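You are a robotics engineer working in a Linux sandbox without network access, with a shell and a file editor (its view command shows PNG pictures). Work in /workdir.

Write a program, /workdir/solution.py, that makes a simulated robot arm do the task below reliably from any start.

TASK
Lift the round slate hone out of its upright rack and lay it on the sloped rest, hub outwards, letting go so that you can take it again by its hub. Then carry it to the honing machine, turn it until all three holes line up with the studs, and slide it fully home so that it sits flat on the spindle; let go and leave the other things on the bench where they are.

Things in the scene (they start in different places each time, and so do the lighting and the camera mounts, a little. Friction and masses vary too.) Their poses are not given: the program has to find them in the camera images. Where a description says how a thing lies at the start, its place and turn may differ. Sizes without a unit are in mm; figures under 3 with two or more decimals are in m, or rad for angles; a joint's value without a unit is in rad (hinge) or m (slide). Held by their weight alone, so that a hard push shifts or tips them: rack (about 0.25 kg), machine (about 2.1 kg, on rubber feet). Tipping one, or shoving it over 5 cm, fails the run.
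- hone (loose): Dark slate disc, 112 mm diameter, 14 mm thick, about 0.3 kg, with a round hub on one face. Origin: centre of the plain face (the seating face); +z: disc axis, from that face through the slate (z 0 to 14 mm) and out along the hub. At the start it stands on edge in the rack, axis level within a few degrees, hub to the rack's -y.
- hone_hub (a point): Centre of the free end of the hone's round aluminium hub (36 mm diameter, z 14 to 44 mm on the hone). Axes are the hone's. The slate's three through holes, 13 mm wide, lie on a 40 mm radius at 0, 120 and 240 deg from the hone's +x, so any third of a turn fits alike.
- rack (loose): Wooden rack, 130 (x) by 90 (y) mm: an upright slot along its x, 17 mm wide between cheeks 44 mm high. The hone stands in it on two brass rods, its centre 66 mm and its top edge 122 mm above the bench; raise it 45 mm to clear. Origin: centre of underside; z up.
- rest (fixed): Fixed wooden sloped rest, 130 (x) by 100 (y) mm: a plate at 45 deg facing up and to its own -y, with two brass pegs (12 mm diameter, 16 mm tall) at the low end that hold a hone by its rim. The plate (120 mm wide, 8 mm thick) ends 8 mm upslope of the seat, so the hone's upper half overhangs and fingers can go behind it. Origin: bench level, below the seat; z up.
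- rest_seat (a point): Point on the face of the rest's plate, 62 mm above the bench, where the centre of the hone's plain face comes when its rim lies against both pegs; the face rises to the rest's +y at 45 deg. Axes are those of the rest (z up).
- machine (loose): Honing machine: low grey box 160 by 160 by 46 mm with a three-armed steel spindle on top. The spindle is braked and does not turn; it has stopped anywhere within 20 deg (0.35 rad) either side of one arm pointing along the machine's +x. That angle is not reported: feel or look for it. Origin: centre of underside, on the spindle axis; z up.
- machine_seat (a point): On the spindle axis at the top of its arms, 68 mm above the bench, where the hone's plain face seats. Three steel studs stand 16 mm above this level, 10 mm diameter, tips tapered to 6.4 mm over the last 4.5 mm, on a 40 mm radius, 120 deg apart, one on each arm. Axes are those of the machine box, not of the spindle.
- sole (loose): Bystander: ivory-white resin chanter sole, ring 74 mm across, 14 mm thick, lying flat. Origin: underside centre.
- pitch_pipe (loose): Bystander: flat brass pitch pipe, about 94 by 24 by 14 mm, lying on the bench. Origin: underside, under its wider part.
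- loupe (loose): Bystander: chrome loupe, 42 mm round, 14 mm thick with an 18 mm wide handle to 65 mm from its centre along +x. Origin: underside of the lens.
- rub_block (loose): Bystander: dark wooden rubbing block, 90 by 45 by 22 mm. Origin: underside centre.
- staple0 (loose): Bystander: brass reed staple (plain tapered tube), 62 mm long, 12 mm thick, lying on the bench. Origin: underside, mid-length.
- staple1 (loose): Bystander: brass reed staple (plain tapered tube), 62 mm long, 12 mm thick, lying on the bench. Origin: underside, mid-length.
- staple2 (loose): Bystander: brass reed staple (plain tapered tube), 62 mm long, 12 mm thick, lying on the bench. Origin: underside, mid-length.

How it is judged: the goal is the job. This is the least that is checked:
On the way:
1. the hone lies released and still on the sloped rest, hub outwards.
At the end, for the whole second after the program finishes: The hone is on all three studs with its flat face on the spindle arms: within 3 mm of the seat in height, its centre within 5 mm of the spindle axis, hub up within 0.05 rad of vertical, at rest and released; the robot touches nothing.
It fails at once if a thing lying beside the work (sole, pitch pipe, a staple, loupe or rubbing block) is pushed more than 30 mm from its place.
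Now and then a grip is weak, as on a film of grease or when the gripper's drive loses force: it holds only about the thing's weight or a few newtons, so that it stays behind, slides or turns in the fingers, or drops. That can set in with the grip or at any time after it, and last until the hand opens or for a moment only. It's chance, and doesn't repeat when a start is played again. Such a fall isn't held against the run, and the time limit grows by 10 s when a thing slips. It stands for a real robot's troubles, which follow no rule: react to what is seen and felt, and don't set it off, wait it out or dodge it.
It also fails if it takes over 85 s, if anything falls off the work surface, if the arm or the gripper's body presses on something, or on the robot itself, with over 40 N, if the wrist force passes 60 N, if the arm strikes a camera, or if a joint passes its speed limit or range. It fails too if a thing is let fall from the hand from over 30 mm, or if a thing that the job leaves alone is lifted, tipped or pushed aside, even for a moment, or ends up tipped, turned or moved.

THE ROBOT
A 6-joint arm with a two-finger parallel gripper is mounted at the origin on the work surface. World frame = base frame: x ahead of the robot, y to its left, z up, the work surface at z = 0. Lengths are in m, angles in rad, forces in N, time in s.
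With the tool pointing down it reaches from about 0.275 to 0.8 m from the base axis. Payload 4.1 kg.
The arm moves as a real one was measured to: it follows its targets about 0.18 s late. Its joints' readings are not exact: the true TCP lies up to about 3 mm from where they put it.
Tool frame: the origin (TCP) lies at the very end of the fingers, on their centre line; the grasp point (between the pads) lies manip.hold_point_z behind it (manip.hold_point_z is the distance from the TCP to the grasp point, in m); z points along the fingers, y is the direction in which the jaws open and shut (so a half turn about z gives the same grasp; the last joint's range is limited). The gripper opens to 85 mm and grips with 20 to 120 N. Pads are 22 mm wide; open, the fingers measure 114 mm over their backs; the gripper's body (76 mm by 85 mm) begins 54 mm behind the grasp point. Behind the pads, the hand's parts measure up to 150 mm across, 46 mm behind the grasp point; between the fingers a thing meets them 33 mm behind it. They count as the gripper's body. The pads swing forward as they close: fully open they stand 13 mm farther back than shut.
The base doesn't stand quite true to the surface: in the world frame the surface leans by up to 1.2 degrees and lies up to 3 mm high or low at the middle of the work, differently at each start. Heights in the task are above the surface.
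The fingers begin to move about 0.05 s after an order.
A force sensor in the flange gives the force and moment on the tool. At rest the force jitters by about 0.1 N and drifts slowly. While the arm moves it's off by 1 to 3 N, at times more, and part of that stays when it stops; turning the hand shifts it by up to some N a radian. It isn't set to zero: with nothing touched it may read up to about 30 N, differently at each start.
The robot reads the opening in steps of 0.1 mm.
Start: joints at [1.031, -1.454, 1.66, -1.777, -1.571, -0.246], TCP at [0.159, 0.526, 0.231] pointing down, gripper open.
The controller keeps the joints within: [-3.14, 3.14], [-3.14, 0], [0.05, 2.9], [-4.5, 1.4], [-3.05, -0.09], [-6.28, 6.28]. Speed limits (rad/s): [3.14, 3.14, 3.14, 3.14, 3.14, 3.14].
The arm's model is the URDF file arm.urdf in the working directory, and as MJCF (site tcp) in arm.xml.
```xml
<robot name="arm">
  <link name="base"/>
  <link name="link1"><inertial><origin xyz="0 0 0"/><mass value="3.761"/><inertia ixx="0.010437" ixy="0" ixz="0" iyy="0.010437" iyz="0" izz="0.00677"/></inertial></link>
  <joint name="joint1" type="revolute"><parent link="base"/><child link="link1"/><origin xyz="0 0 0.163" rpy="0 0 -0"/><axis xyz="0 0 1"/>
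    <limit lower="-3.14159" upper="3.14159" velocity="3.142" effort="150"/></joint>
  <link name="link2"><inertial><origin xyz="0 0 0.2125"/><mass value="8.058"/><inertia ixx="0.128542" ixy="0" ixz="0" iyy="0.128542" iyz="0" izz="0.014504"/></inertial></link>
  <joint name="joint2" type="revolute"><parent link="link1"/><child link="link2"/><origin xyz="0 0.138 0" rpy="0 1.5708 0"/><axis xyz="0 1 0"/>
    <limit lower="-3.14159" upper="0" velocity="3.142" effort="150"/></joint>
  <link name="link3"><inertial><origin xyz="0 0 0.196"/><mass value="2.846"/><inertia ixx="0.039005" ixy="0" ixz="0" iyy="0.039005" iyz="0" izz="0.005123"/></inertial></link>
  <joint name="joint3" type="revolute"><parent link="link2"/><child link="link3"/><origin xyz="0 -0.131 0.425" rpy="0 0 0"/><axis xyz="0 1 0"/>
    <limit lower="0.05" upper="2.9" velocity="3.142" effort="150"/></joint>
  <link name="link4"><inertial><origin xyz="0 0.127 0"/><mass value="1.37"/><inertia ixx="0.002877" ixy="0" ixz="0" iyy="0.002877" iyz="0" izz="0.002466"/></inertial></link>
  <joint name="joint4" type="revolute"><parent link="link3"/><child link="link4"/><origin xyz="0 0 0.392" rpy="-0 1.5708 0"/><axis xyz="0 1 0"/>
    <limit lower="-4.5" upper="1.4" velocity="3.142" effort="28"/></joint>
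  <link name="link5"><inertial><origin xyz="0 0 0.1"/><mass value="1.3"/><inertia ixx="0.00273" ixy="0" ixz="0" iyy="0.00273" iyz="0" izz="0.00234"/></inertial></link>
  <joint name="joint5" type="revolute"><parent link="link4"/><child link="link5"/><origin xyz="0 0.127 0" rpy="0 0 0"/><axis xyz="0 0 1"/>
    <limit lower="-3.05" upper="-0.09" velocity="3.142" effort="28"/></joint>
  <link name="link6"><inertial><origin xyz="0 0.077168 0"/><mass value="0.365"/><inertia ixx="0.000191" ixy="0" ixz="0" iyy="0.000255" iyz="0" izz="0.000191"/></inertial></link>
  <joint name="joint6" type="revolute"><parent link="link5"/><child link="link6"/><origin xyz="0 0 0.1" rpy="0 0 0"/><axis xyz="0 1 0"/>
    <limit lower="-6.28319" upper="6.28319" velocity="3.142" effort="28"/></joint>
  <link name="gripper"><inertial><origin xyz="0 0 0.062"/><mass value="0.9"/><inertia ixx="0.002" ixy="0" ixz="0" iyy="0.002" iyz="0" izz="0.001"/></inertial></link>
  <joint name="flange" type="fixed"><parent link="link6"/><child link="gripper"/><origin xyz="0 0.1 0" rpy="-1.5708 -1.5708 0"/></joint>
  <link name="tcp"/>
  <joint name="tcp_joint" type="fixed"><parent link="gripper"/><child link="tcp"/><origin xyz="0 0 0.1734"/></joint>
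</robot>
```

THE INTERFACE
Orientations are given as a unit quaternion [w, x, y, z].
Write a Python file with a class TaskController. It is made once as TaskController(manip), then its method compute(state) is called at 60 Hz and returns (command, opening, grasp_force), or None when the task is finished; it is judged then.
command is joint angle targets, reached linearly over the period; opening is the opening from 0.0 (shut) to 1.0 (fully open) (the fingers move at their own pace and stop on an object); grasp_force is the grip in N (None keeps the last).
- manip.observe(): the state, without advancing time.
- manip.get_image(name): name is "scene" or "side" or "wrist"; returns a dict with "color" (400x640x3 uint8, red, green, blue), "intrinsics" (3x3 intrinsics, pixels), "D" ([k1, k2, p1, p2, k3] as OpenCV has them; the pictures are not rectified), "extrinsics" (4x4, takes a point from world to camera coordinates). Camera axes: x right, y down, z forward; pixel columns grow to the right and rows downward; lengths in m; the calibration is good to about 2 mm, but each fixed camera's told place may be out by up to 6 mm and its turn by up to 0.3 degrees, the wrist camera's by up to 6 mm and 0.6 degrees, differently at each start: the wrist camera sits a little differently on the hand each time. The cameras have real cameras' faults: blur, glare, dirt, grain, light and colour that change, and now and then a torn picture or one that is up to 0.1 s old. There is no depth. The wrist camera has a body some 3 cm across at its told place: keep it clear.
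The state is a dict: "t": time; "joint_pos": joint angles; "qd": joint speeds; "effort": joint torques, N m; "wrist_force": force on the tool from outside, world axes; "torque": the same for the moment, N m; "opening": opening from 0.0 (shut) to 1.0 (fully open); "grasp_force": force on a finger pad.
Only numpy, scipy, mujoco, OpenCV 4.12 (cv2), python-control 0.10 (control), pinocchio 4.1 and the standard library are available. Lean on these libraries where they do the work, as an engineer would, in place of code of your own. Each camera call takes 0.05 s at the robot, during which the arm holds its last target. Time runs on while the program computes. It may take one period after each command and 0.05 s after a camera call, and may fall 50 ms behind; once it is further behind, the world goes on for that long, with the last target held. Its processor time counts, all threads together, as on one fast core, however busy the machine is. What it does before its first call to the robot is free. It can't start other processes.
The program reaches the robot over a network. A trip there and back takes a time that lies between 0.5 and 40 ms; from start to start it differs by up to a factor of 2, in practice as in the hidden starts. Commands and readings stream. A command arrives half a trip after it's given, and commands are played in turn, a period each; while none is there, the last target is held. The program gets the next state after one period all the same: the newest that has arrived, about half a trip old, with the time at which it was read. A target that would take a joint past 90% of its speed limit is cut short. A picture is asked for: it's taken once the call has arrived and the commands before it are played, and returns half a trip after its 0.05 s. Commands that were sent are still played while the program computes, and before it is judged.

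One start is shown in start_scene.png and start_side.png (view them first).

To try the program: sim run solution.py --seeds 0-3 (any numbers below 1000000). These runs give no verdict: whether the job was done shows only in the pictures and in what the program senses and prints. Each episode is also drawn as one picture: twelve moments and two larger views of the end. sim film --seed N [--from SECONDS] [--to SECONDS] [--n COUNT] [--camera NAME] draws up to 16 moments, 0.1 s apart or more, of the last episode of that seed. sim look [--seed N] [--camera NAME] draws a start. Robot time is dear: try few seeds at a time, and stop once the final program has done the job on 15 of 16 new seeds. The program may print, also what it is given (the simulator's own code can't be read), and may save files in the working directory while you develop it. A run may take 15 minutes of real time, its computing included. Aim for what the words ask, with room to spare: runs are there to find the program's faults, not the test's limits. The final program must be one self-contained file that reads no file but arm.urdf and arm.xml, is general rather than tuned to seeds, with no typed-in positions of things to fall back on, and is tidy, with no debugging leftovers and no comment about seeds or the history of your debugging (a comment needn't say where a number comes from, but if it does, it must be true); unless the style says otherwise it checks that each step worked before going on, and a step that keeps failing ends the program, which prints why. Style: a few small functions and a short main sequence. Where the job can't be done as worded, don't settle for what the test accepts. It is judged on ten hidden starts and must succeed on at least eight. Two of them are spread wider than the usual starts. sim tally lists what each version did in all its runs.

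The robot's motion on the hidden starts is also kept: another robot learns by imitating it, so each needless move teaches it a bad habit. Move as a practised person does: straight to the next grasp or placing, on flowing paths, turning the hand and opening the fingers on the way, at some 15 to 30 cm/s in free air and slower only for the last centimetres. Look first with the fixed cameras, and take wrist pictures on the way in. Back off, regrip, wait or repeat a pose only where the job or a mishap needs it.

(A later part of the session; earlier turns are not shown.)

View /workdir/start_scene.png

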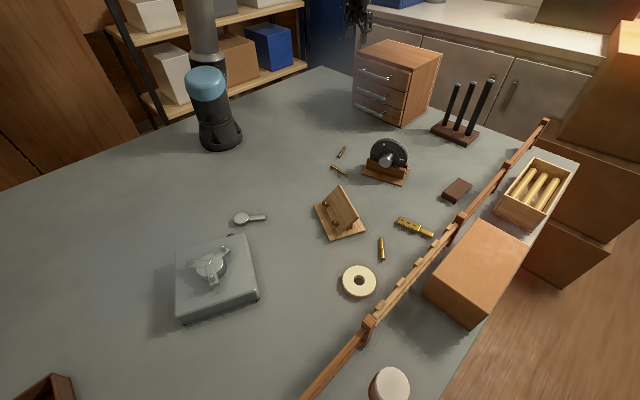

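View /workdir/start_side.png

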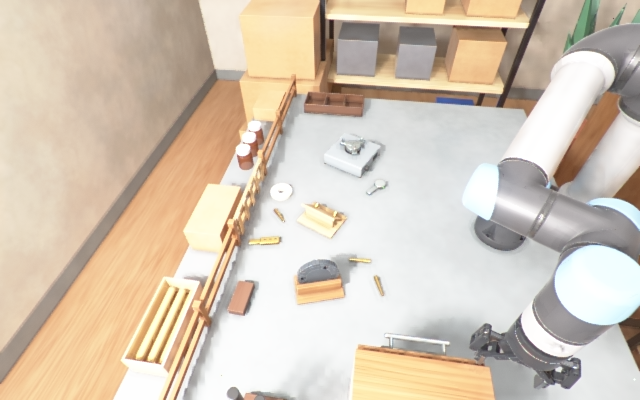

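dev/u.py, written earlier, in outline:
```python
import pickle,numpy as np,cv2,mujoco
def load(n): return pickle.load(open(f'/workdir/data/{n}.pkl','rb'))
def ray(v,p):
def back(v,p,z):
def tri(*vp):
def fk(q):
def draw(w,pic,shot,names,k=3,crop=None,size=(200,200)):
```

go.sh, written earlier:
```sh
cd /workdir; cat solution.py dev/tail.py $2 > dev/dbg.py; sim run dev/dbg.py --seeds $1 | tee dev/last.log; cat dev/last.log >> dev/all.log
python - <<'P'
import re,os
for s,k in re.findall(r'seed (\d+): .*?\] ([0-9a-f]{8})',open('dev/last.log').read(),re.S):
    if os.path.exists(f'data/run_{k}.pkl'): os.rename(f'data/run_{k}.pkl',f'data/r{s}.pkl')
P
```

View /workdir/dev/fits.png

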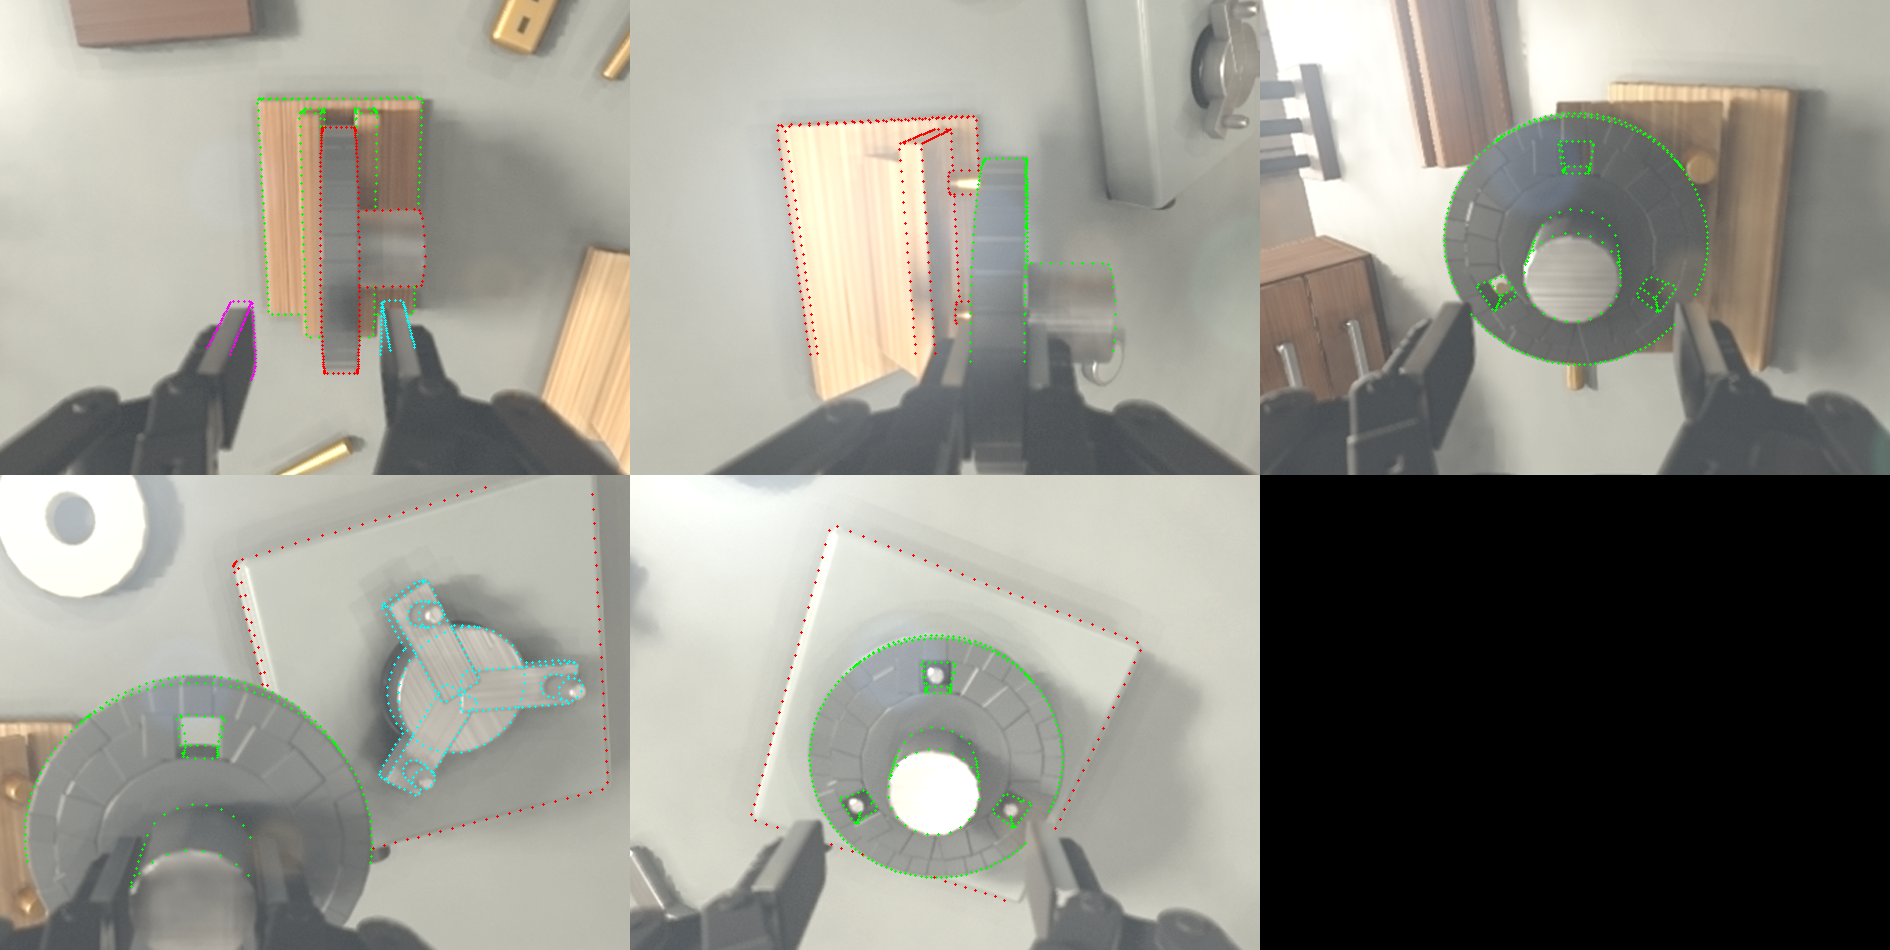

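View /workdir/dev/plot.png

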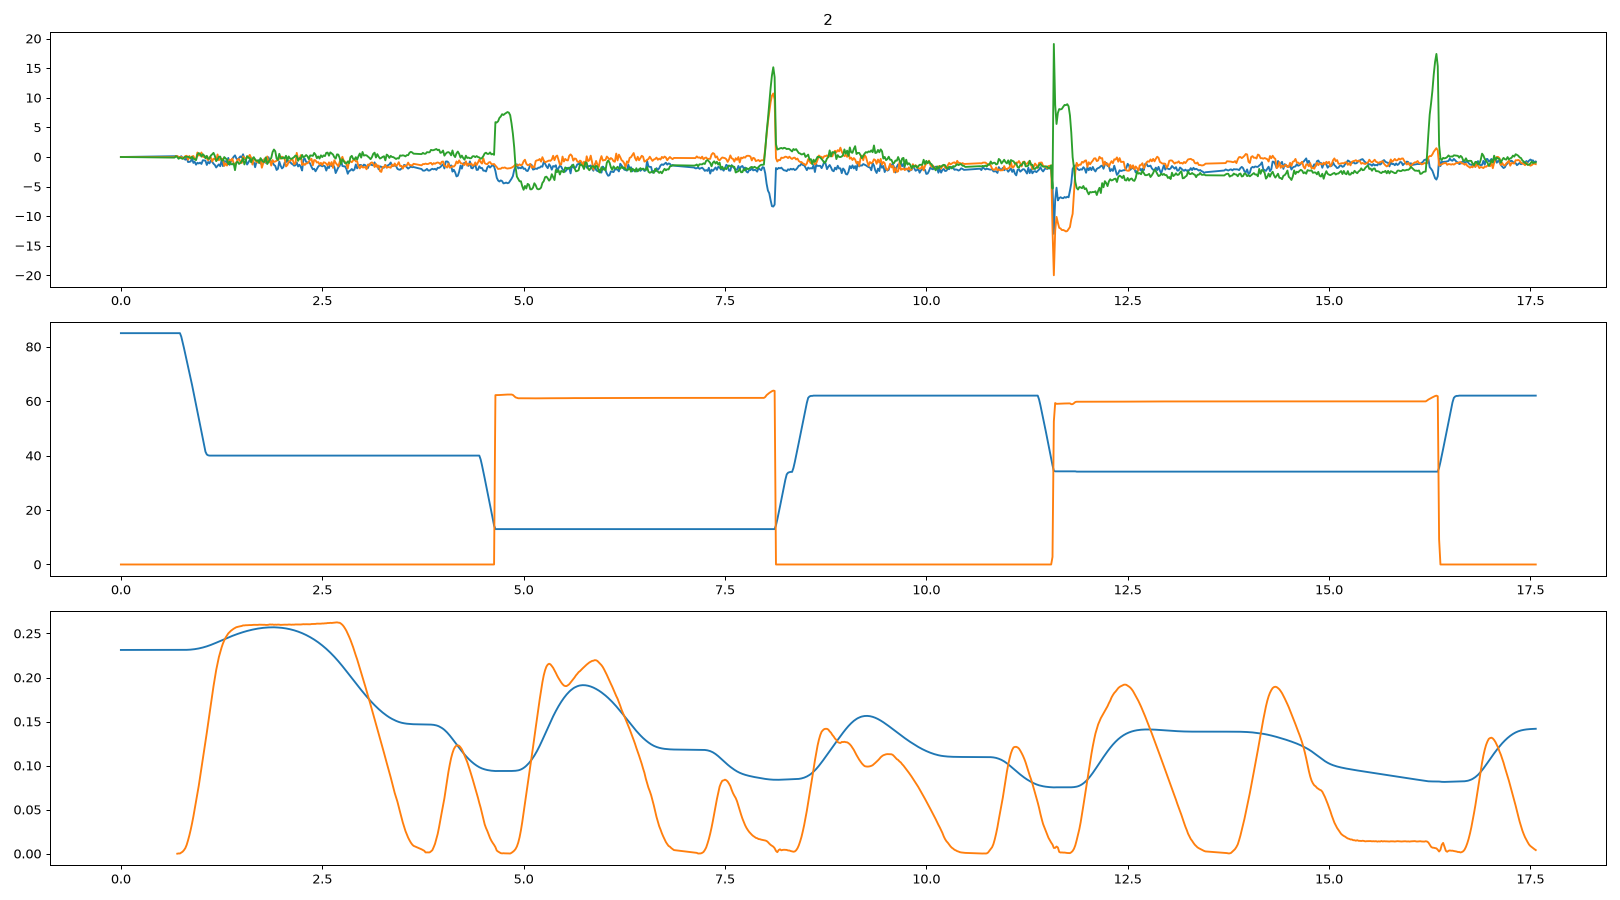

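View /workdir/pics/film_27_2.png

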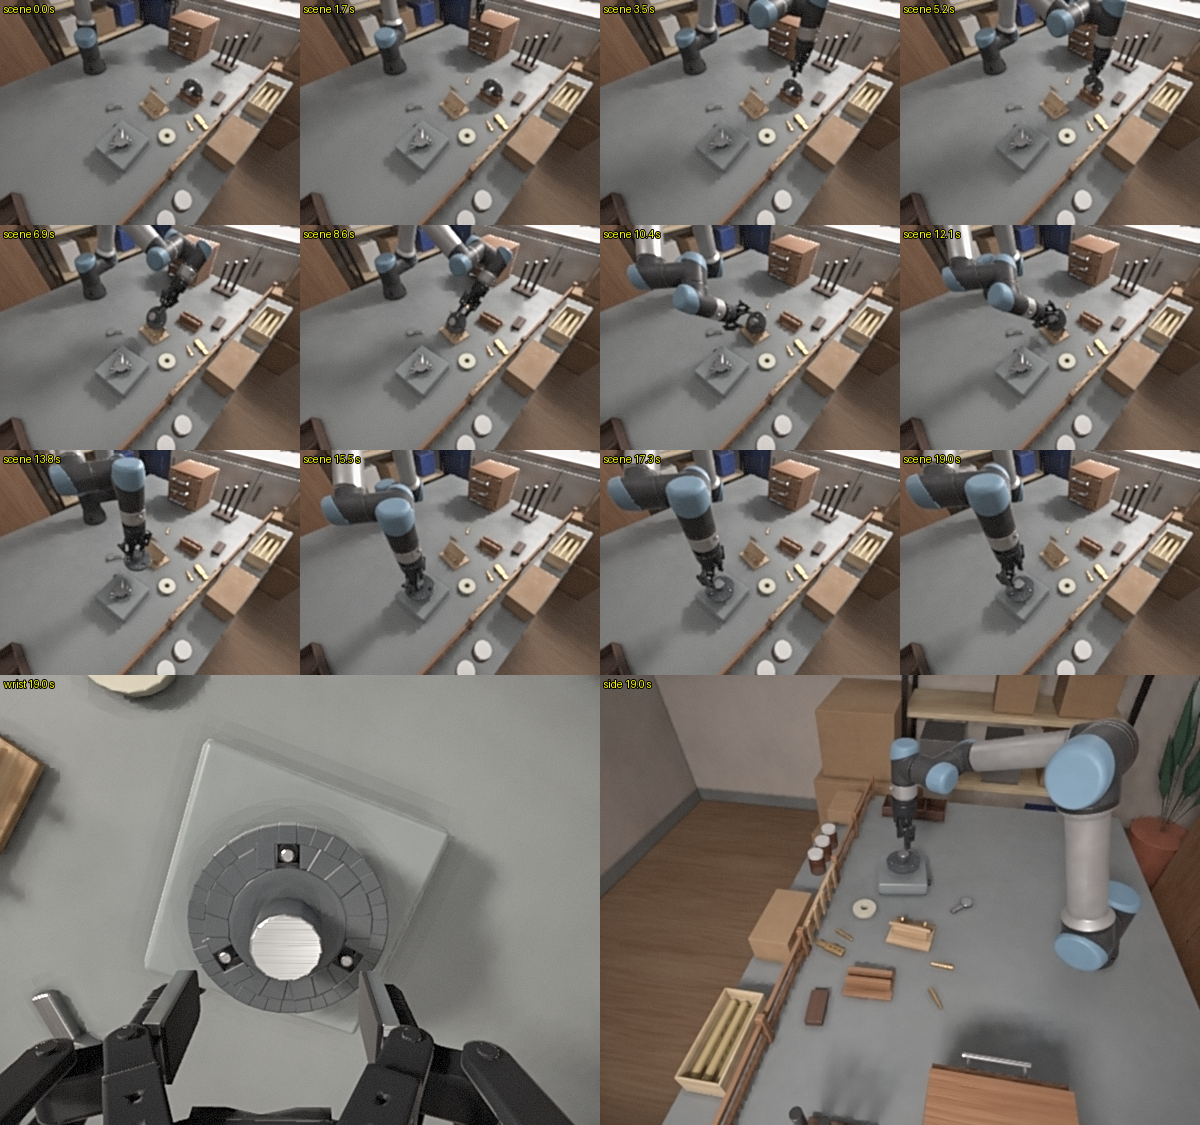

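```bash
cd /workdir; cat > dev/inhand.py <<'E'
import sys;sys.path[:0]=['/workdir','/workdir/dev']
from u import *
for s in sys.argv[1:]:
  for f in load('r'+s)['fits']:
    if 'hone' in f['in_hand']: print(s,'%.1f'%f['t'],f['local']['hone'][:3,3]*1e3,f['local']['hone'][:3,2],f['local']['spindle'][:3,2])
  print('   end',(np.linalg.inv(f['local']['spindle'])@f['local']['hone'])[:3,2:].T.ravel())
E
sh dev/go.sh 0-1; sh dev/go.sh 3-6; python dev/inhand.py 0 1 2 3 4 5 6
```

```text
seed 0: ran (14.72 s, 0.45 s of it while the program computed)
  peaks (forces smoothed over 0.04 s; joint_speed as a share of its limit): {'wrist_N': 13.79, 'joint_speed': 0.47}
  printed:
    0.25 fit cam [3.5, -4.3, 4.6] b08586bb
    0.25 fit rack[0.9, -1.4, 1.8] rest[0.7, -1.1, 0.8] machine[0.1, -1.5, -3.3] hone[0.7, -2.5, 2.4] cam [3.5, -4.3, 4.6] 
    3.60 fit rack[4.7, -3.0, -2.1] hone[4.7, -3.1, -1.9] cam [3.1, -4.4, 3.9] 
    7.03 fit hone[-0.1, -0.2, -0.2] rest[-1.0, -1.5, 0.5] cam [3.4, -4.2, 3.6] 
    8.01 lower True [-0.1  0.3 -3.9]
    10.57 fit hone[1.9, 1.2, 1.8] rest[2.6, 0.8, 1.3] cam [3.5, -3.8, 3.0] 
    10.57 fit hone[-0.0, -0.0, 0.0] cam [3.4, -3.8, 3.0] 
    Giving up: the hand met something on its way.
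seed 1: ran (19.69 s, 0.82 s of it while the program computed)
  peaks (forces smoothed over 0.04 s; joint_speed as a share of its limit): {'wrist_N': 16.15, 'joint_speed': 0.45}
  printed:
    0.25 fit cam [2.4, 1.9, 2.8] 44695090
    0.25 fit rack[-0.2, 1.7, 1.3] rest[0.3, -0.1, 0.8] machine[1.2, -0.1, -0.4] hone[1.1, 1.0, 2.1] cam [2.4, 1.9, 2.8] 
    3.16 fit rack[0.4, 1.3, 0.6] hone[0.9, 1.2, 0.6] cam [2.1, 2.2, 2.5] 
    6.98 fit hone[-1.1, -1.7, -1.3] rest[-1.4, -1.7, -0.9] cam [2.1, 2.3, 2.2] 
    8.08 lower True [-0.  -0.1 -4.8]
    10.62 fit hone[0.4, 1.3, 2.7] rest[0.9, 1.6, 2.2] cam [2.3, 2.2, 2.0] 
    10.62 fit hone[0.1, -0.0, 0.1] cam [2.3, 2.2, 2.0] 
    14.07 fit hone[0.5, -0.0, -0.3] machine[-5.4, -2.4, -0.4] spindle[-5.6, -2.9, 0.1] cam [2.2, 2.1, 1.9] 
    16.97 lower True [ -0.1  -0.1 -17.9]
    18.38 fit hone[0.2, 0.4, -0.6] machine[-0.0, 1.6, -1.3] cam [2.2, 2.3, 1.8] 
    Done: the hone sits on the spindle.
seed 0 drawn, picture: /workdir/pics/film_29_0.png
seed 1 drawn, picture: /workdir/pics/film_29_1.png
2 run
seed 3: ran (2.03 s, 0.47 s of it while the program computed)
  peaks (forces smoothed over 0.04 s; joint_speed as a share of its limit): {'wrist_N': 0.02, 'joint_speed': 0.0}
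  printed:
    0.25 fit cam [-0.0, -1.4, 3.7] 46cc4b86
    0.25 fit rack[-0.5, -0.2, -0.9] rest[-2.7, 1.2, -0.5] machine[-3.4, 0.4, -2.4] hone[2.7, -0.7, -1.7] cam [-0.0, -1.4, 3.7] 
    Giving up: the hone is not to be seen.
seed 4: ran (19.25 s, 0.83 s of it while the program computed)
  peaks (forces smoothed over 0.04 s; joint_speed as a share of its limit): {'wrist_N': 21.58, 'joint_speed': 0.46}
  printed:
    0.25 fit cam [-0.6, -1.0, -2.8] bbd590fc
    0.25 fit rack[-1.5, 0.6, -0.4] rest[1.0, -0.9, -2.5] machine[-1.9, -1.3, -3.2] hone[-1.0, 0.6, 0.2] cam [-0.6, -1.0, -2.8] 
    3.83 fit rack[4.6, -2.6, -1.5] hone[4.8, -2.9, -1.3] cam [-0.8, -0.8, -3.1] 
    7.72 fit hone[0.3, -0.3, -0.4] rest[1.2, -0.9, 1.2] cam [-0.4, -0.9, -3.1] 
    8.74 lower True [-0.2  0.1 -4.1]
    11.31 fit hone[0.2, 1.1, 1.7] rest[0.5, 1.0, 1.2] cam [-0.4, -0.6, -3.5] 
    11.31 fit hone[-0.0, -0.0, 0.0] cam [-0.5, -0.6, -3.5] 
    15.49 fit hone[0.4, -0.0, -1.7] machine[-0.7, 2.1, -2.7] spindle[-1.3, 1.8, -2.3] cam [-0.5, -0.9, -3.6] 
    17.91 lower True [  0.1  -0.2 -14.3]
    Giving up: the hone stopped 5 mm from its seat.
seed 5: ran (6.19 s, 0.43 s of it while the program computed)
  peaks (forces smoothed over 0.04 s; joint_speed as a share of its limit): {'wrist_N': 7.26, 'joint_speed': 0.16}
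  printed:
    0.23 fit cam [-4.2, -2.1, -0.2] aad9f838
    0.23 fit rack[0.6, 1.2, 0.8] rest[-0.5, -0.2, -0.3] machine[-2.7, -2.4, -5.9] hone[0.5, -0.6, 1.9] cam [-4.2, -2.1, -0.2] 
    3.31 fit rack[1.6, 0.5, -0.9] hone[1.8, -0.3, -1.1] cam [-4.1, -2.8, -0.3] 
    Giving up: the hone slipped out of the fingers.
seed 6: ran (18.12 s, 0.82 s of it while the program computed)
  peaks (forces smoothed over 0.04 s; joint_speed as a share of its limit): {'wrist_N': 15.23, 'joint_speed': 0.47}
  printed:
    0.25 fit cam [0.3, -3.5, 5.3] a7a7e666
    0.25 fit rack[0.8, 0.4, 1.2] rest[-0.4, 1.3, -0.4] machine[-0.5, -0.2, -1.3] hone[1.3, -0.4, 2.5] cam [0.3, -3.5, 5.3] 
    3.80 fit rack[0.3, -3.5, -1.0] hone[0.7, -4.3, -0.8] cam [-0.1, -3.7, 5.3] 
    7.28 fit hone[-0.1, -0.8, -0.6] rest[-1.7, 0.3, -1.6] cam [-0.3, -3.4, 5.1] 
    8.31 lower True [ 0.3  0.1 -3.6]
    10.87 fit hone[2.4, 0.4, 2.7] rest[2.2, 0.3, 1.8] cam [-0.3, -3.2, 4.9] 
    10.87 fit hone[0.0, -0.3, 0.2] cam [-0.3, -3.1, 5.0] 
    14.28 fit hone[-0.1, -0.1, -0.1] machine[2.9, 0.6, 3.9] spindle[2.8, -0.1, 4.3] cam [-0.3, -3.0, 5.1] 
    16.78 lower True [  0.2  -0.2 -14.9]
    Giving up: the hone stopped 4 mm from its seat.
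seed 4 drawn, picture: /workdir/pics/film_33_4.png
seed 5 drawn, picture: /workdir/pics/film_33_5.png
seed 6 drawn, picture: /workdir/pics/film_33_6.png
4 run
0 7.0 [ 0.0664  6.981  26.2487] [-0.0045 -1.     -0.0039] [0. 0. 1.]
   end [-0.145  -0.693   0.7061  0.5605 -0.0038  5.0631]
1 7.0 [-1.7295 -7.2223 27.6889] [ 0.0072  1.     -0.0039] [0. 0. 1.]
1 14.1 [ 0.4017  0.2446 17.8463] [-0.0256 -0.0086 -0.9996] [0.0154 0.0044 0.9999]
   end [-0.0148 -0.0032  0.9999 -0.0012 -0.0003  0.0694]
2 7.0 [-0.2601 -7.1672 26.7473] [-0.007   1.      0.0023] [0. 0. 1.]
2 13.6 [ 0.2154  0.2522 16.6789] [-0.0082  0.0028 -1.    ] [-0.0055 -0.0234  0.9997]
   end [ 0.0198  0.0017  0.9998 -0.0011 -0.0006  0.0686]
   end [ 0.2187 -0.9729 -0.0755  0.62    0.0361  5.0643]
4 7.7 [-0.1409  6.9819 26.566 ] [-0.0008 -1.     -0.001 ] [0. 0. 1.]
4 15.5 [ 0.3782 -0.2361 17.2339] [ 0.0476  0.0047 -0.9989] [ 0.0008 -0.0167  0.9999]
   end [ 0.0454 -0.0205 -0.9988 -0.4676  0.3909  0.011 ]
   end [-0.0433 -0.9988 -0.0238  0.5332  0.416   5.0689]
6 7.3 [ 0.0223 -6.8199 26.976 ] [-0.002   1.     -0.0059] [0. 0. 1.]
6 14.3 [-0.0274  0.1622 17.6449] [ 0.0014 -0.0114 -0.9999] [ 0.005  -0.0151  0.9999]
   end [-0.0261  0.008  -0.9996  0.52    0.1889  0.0108]
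```

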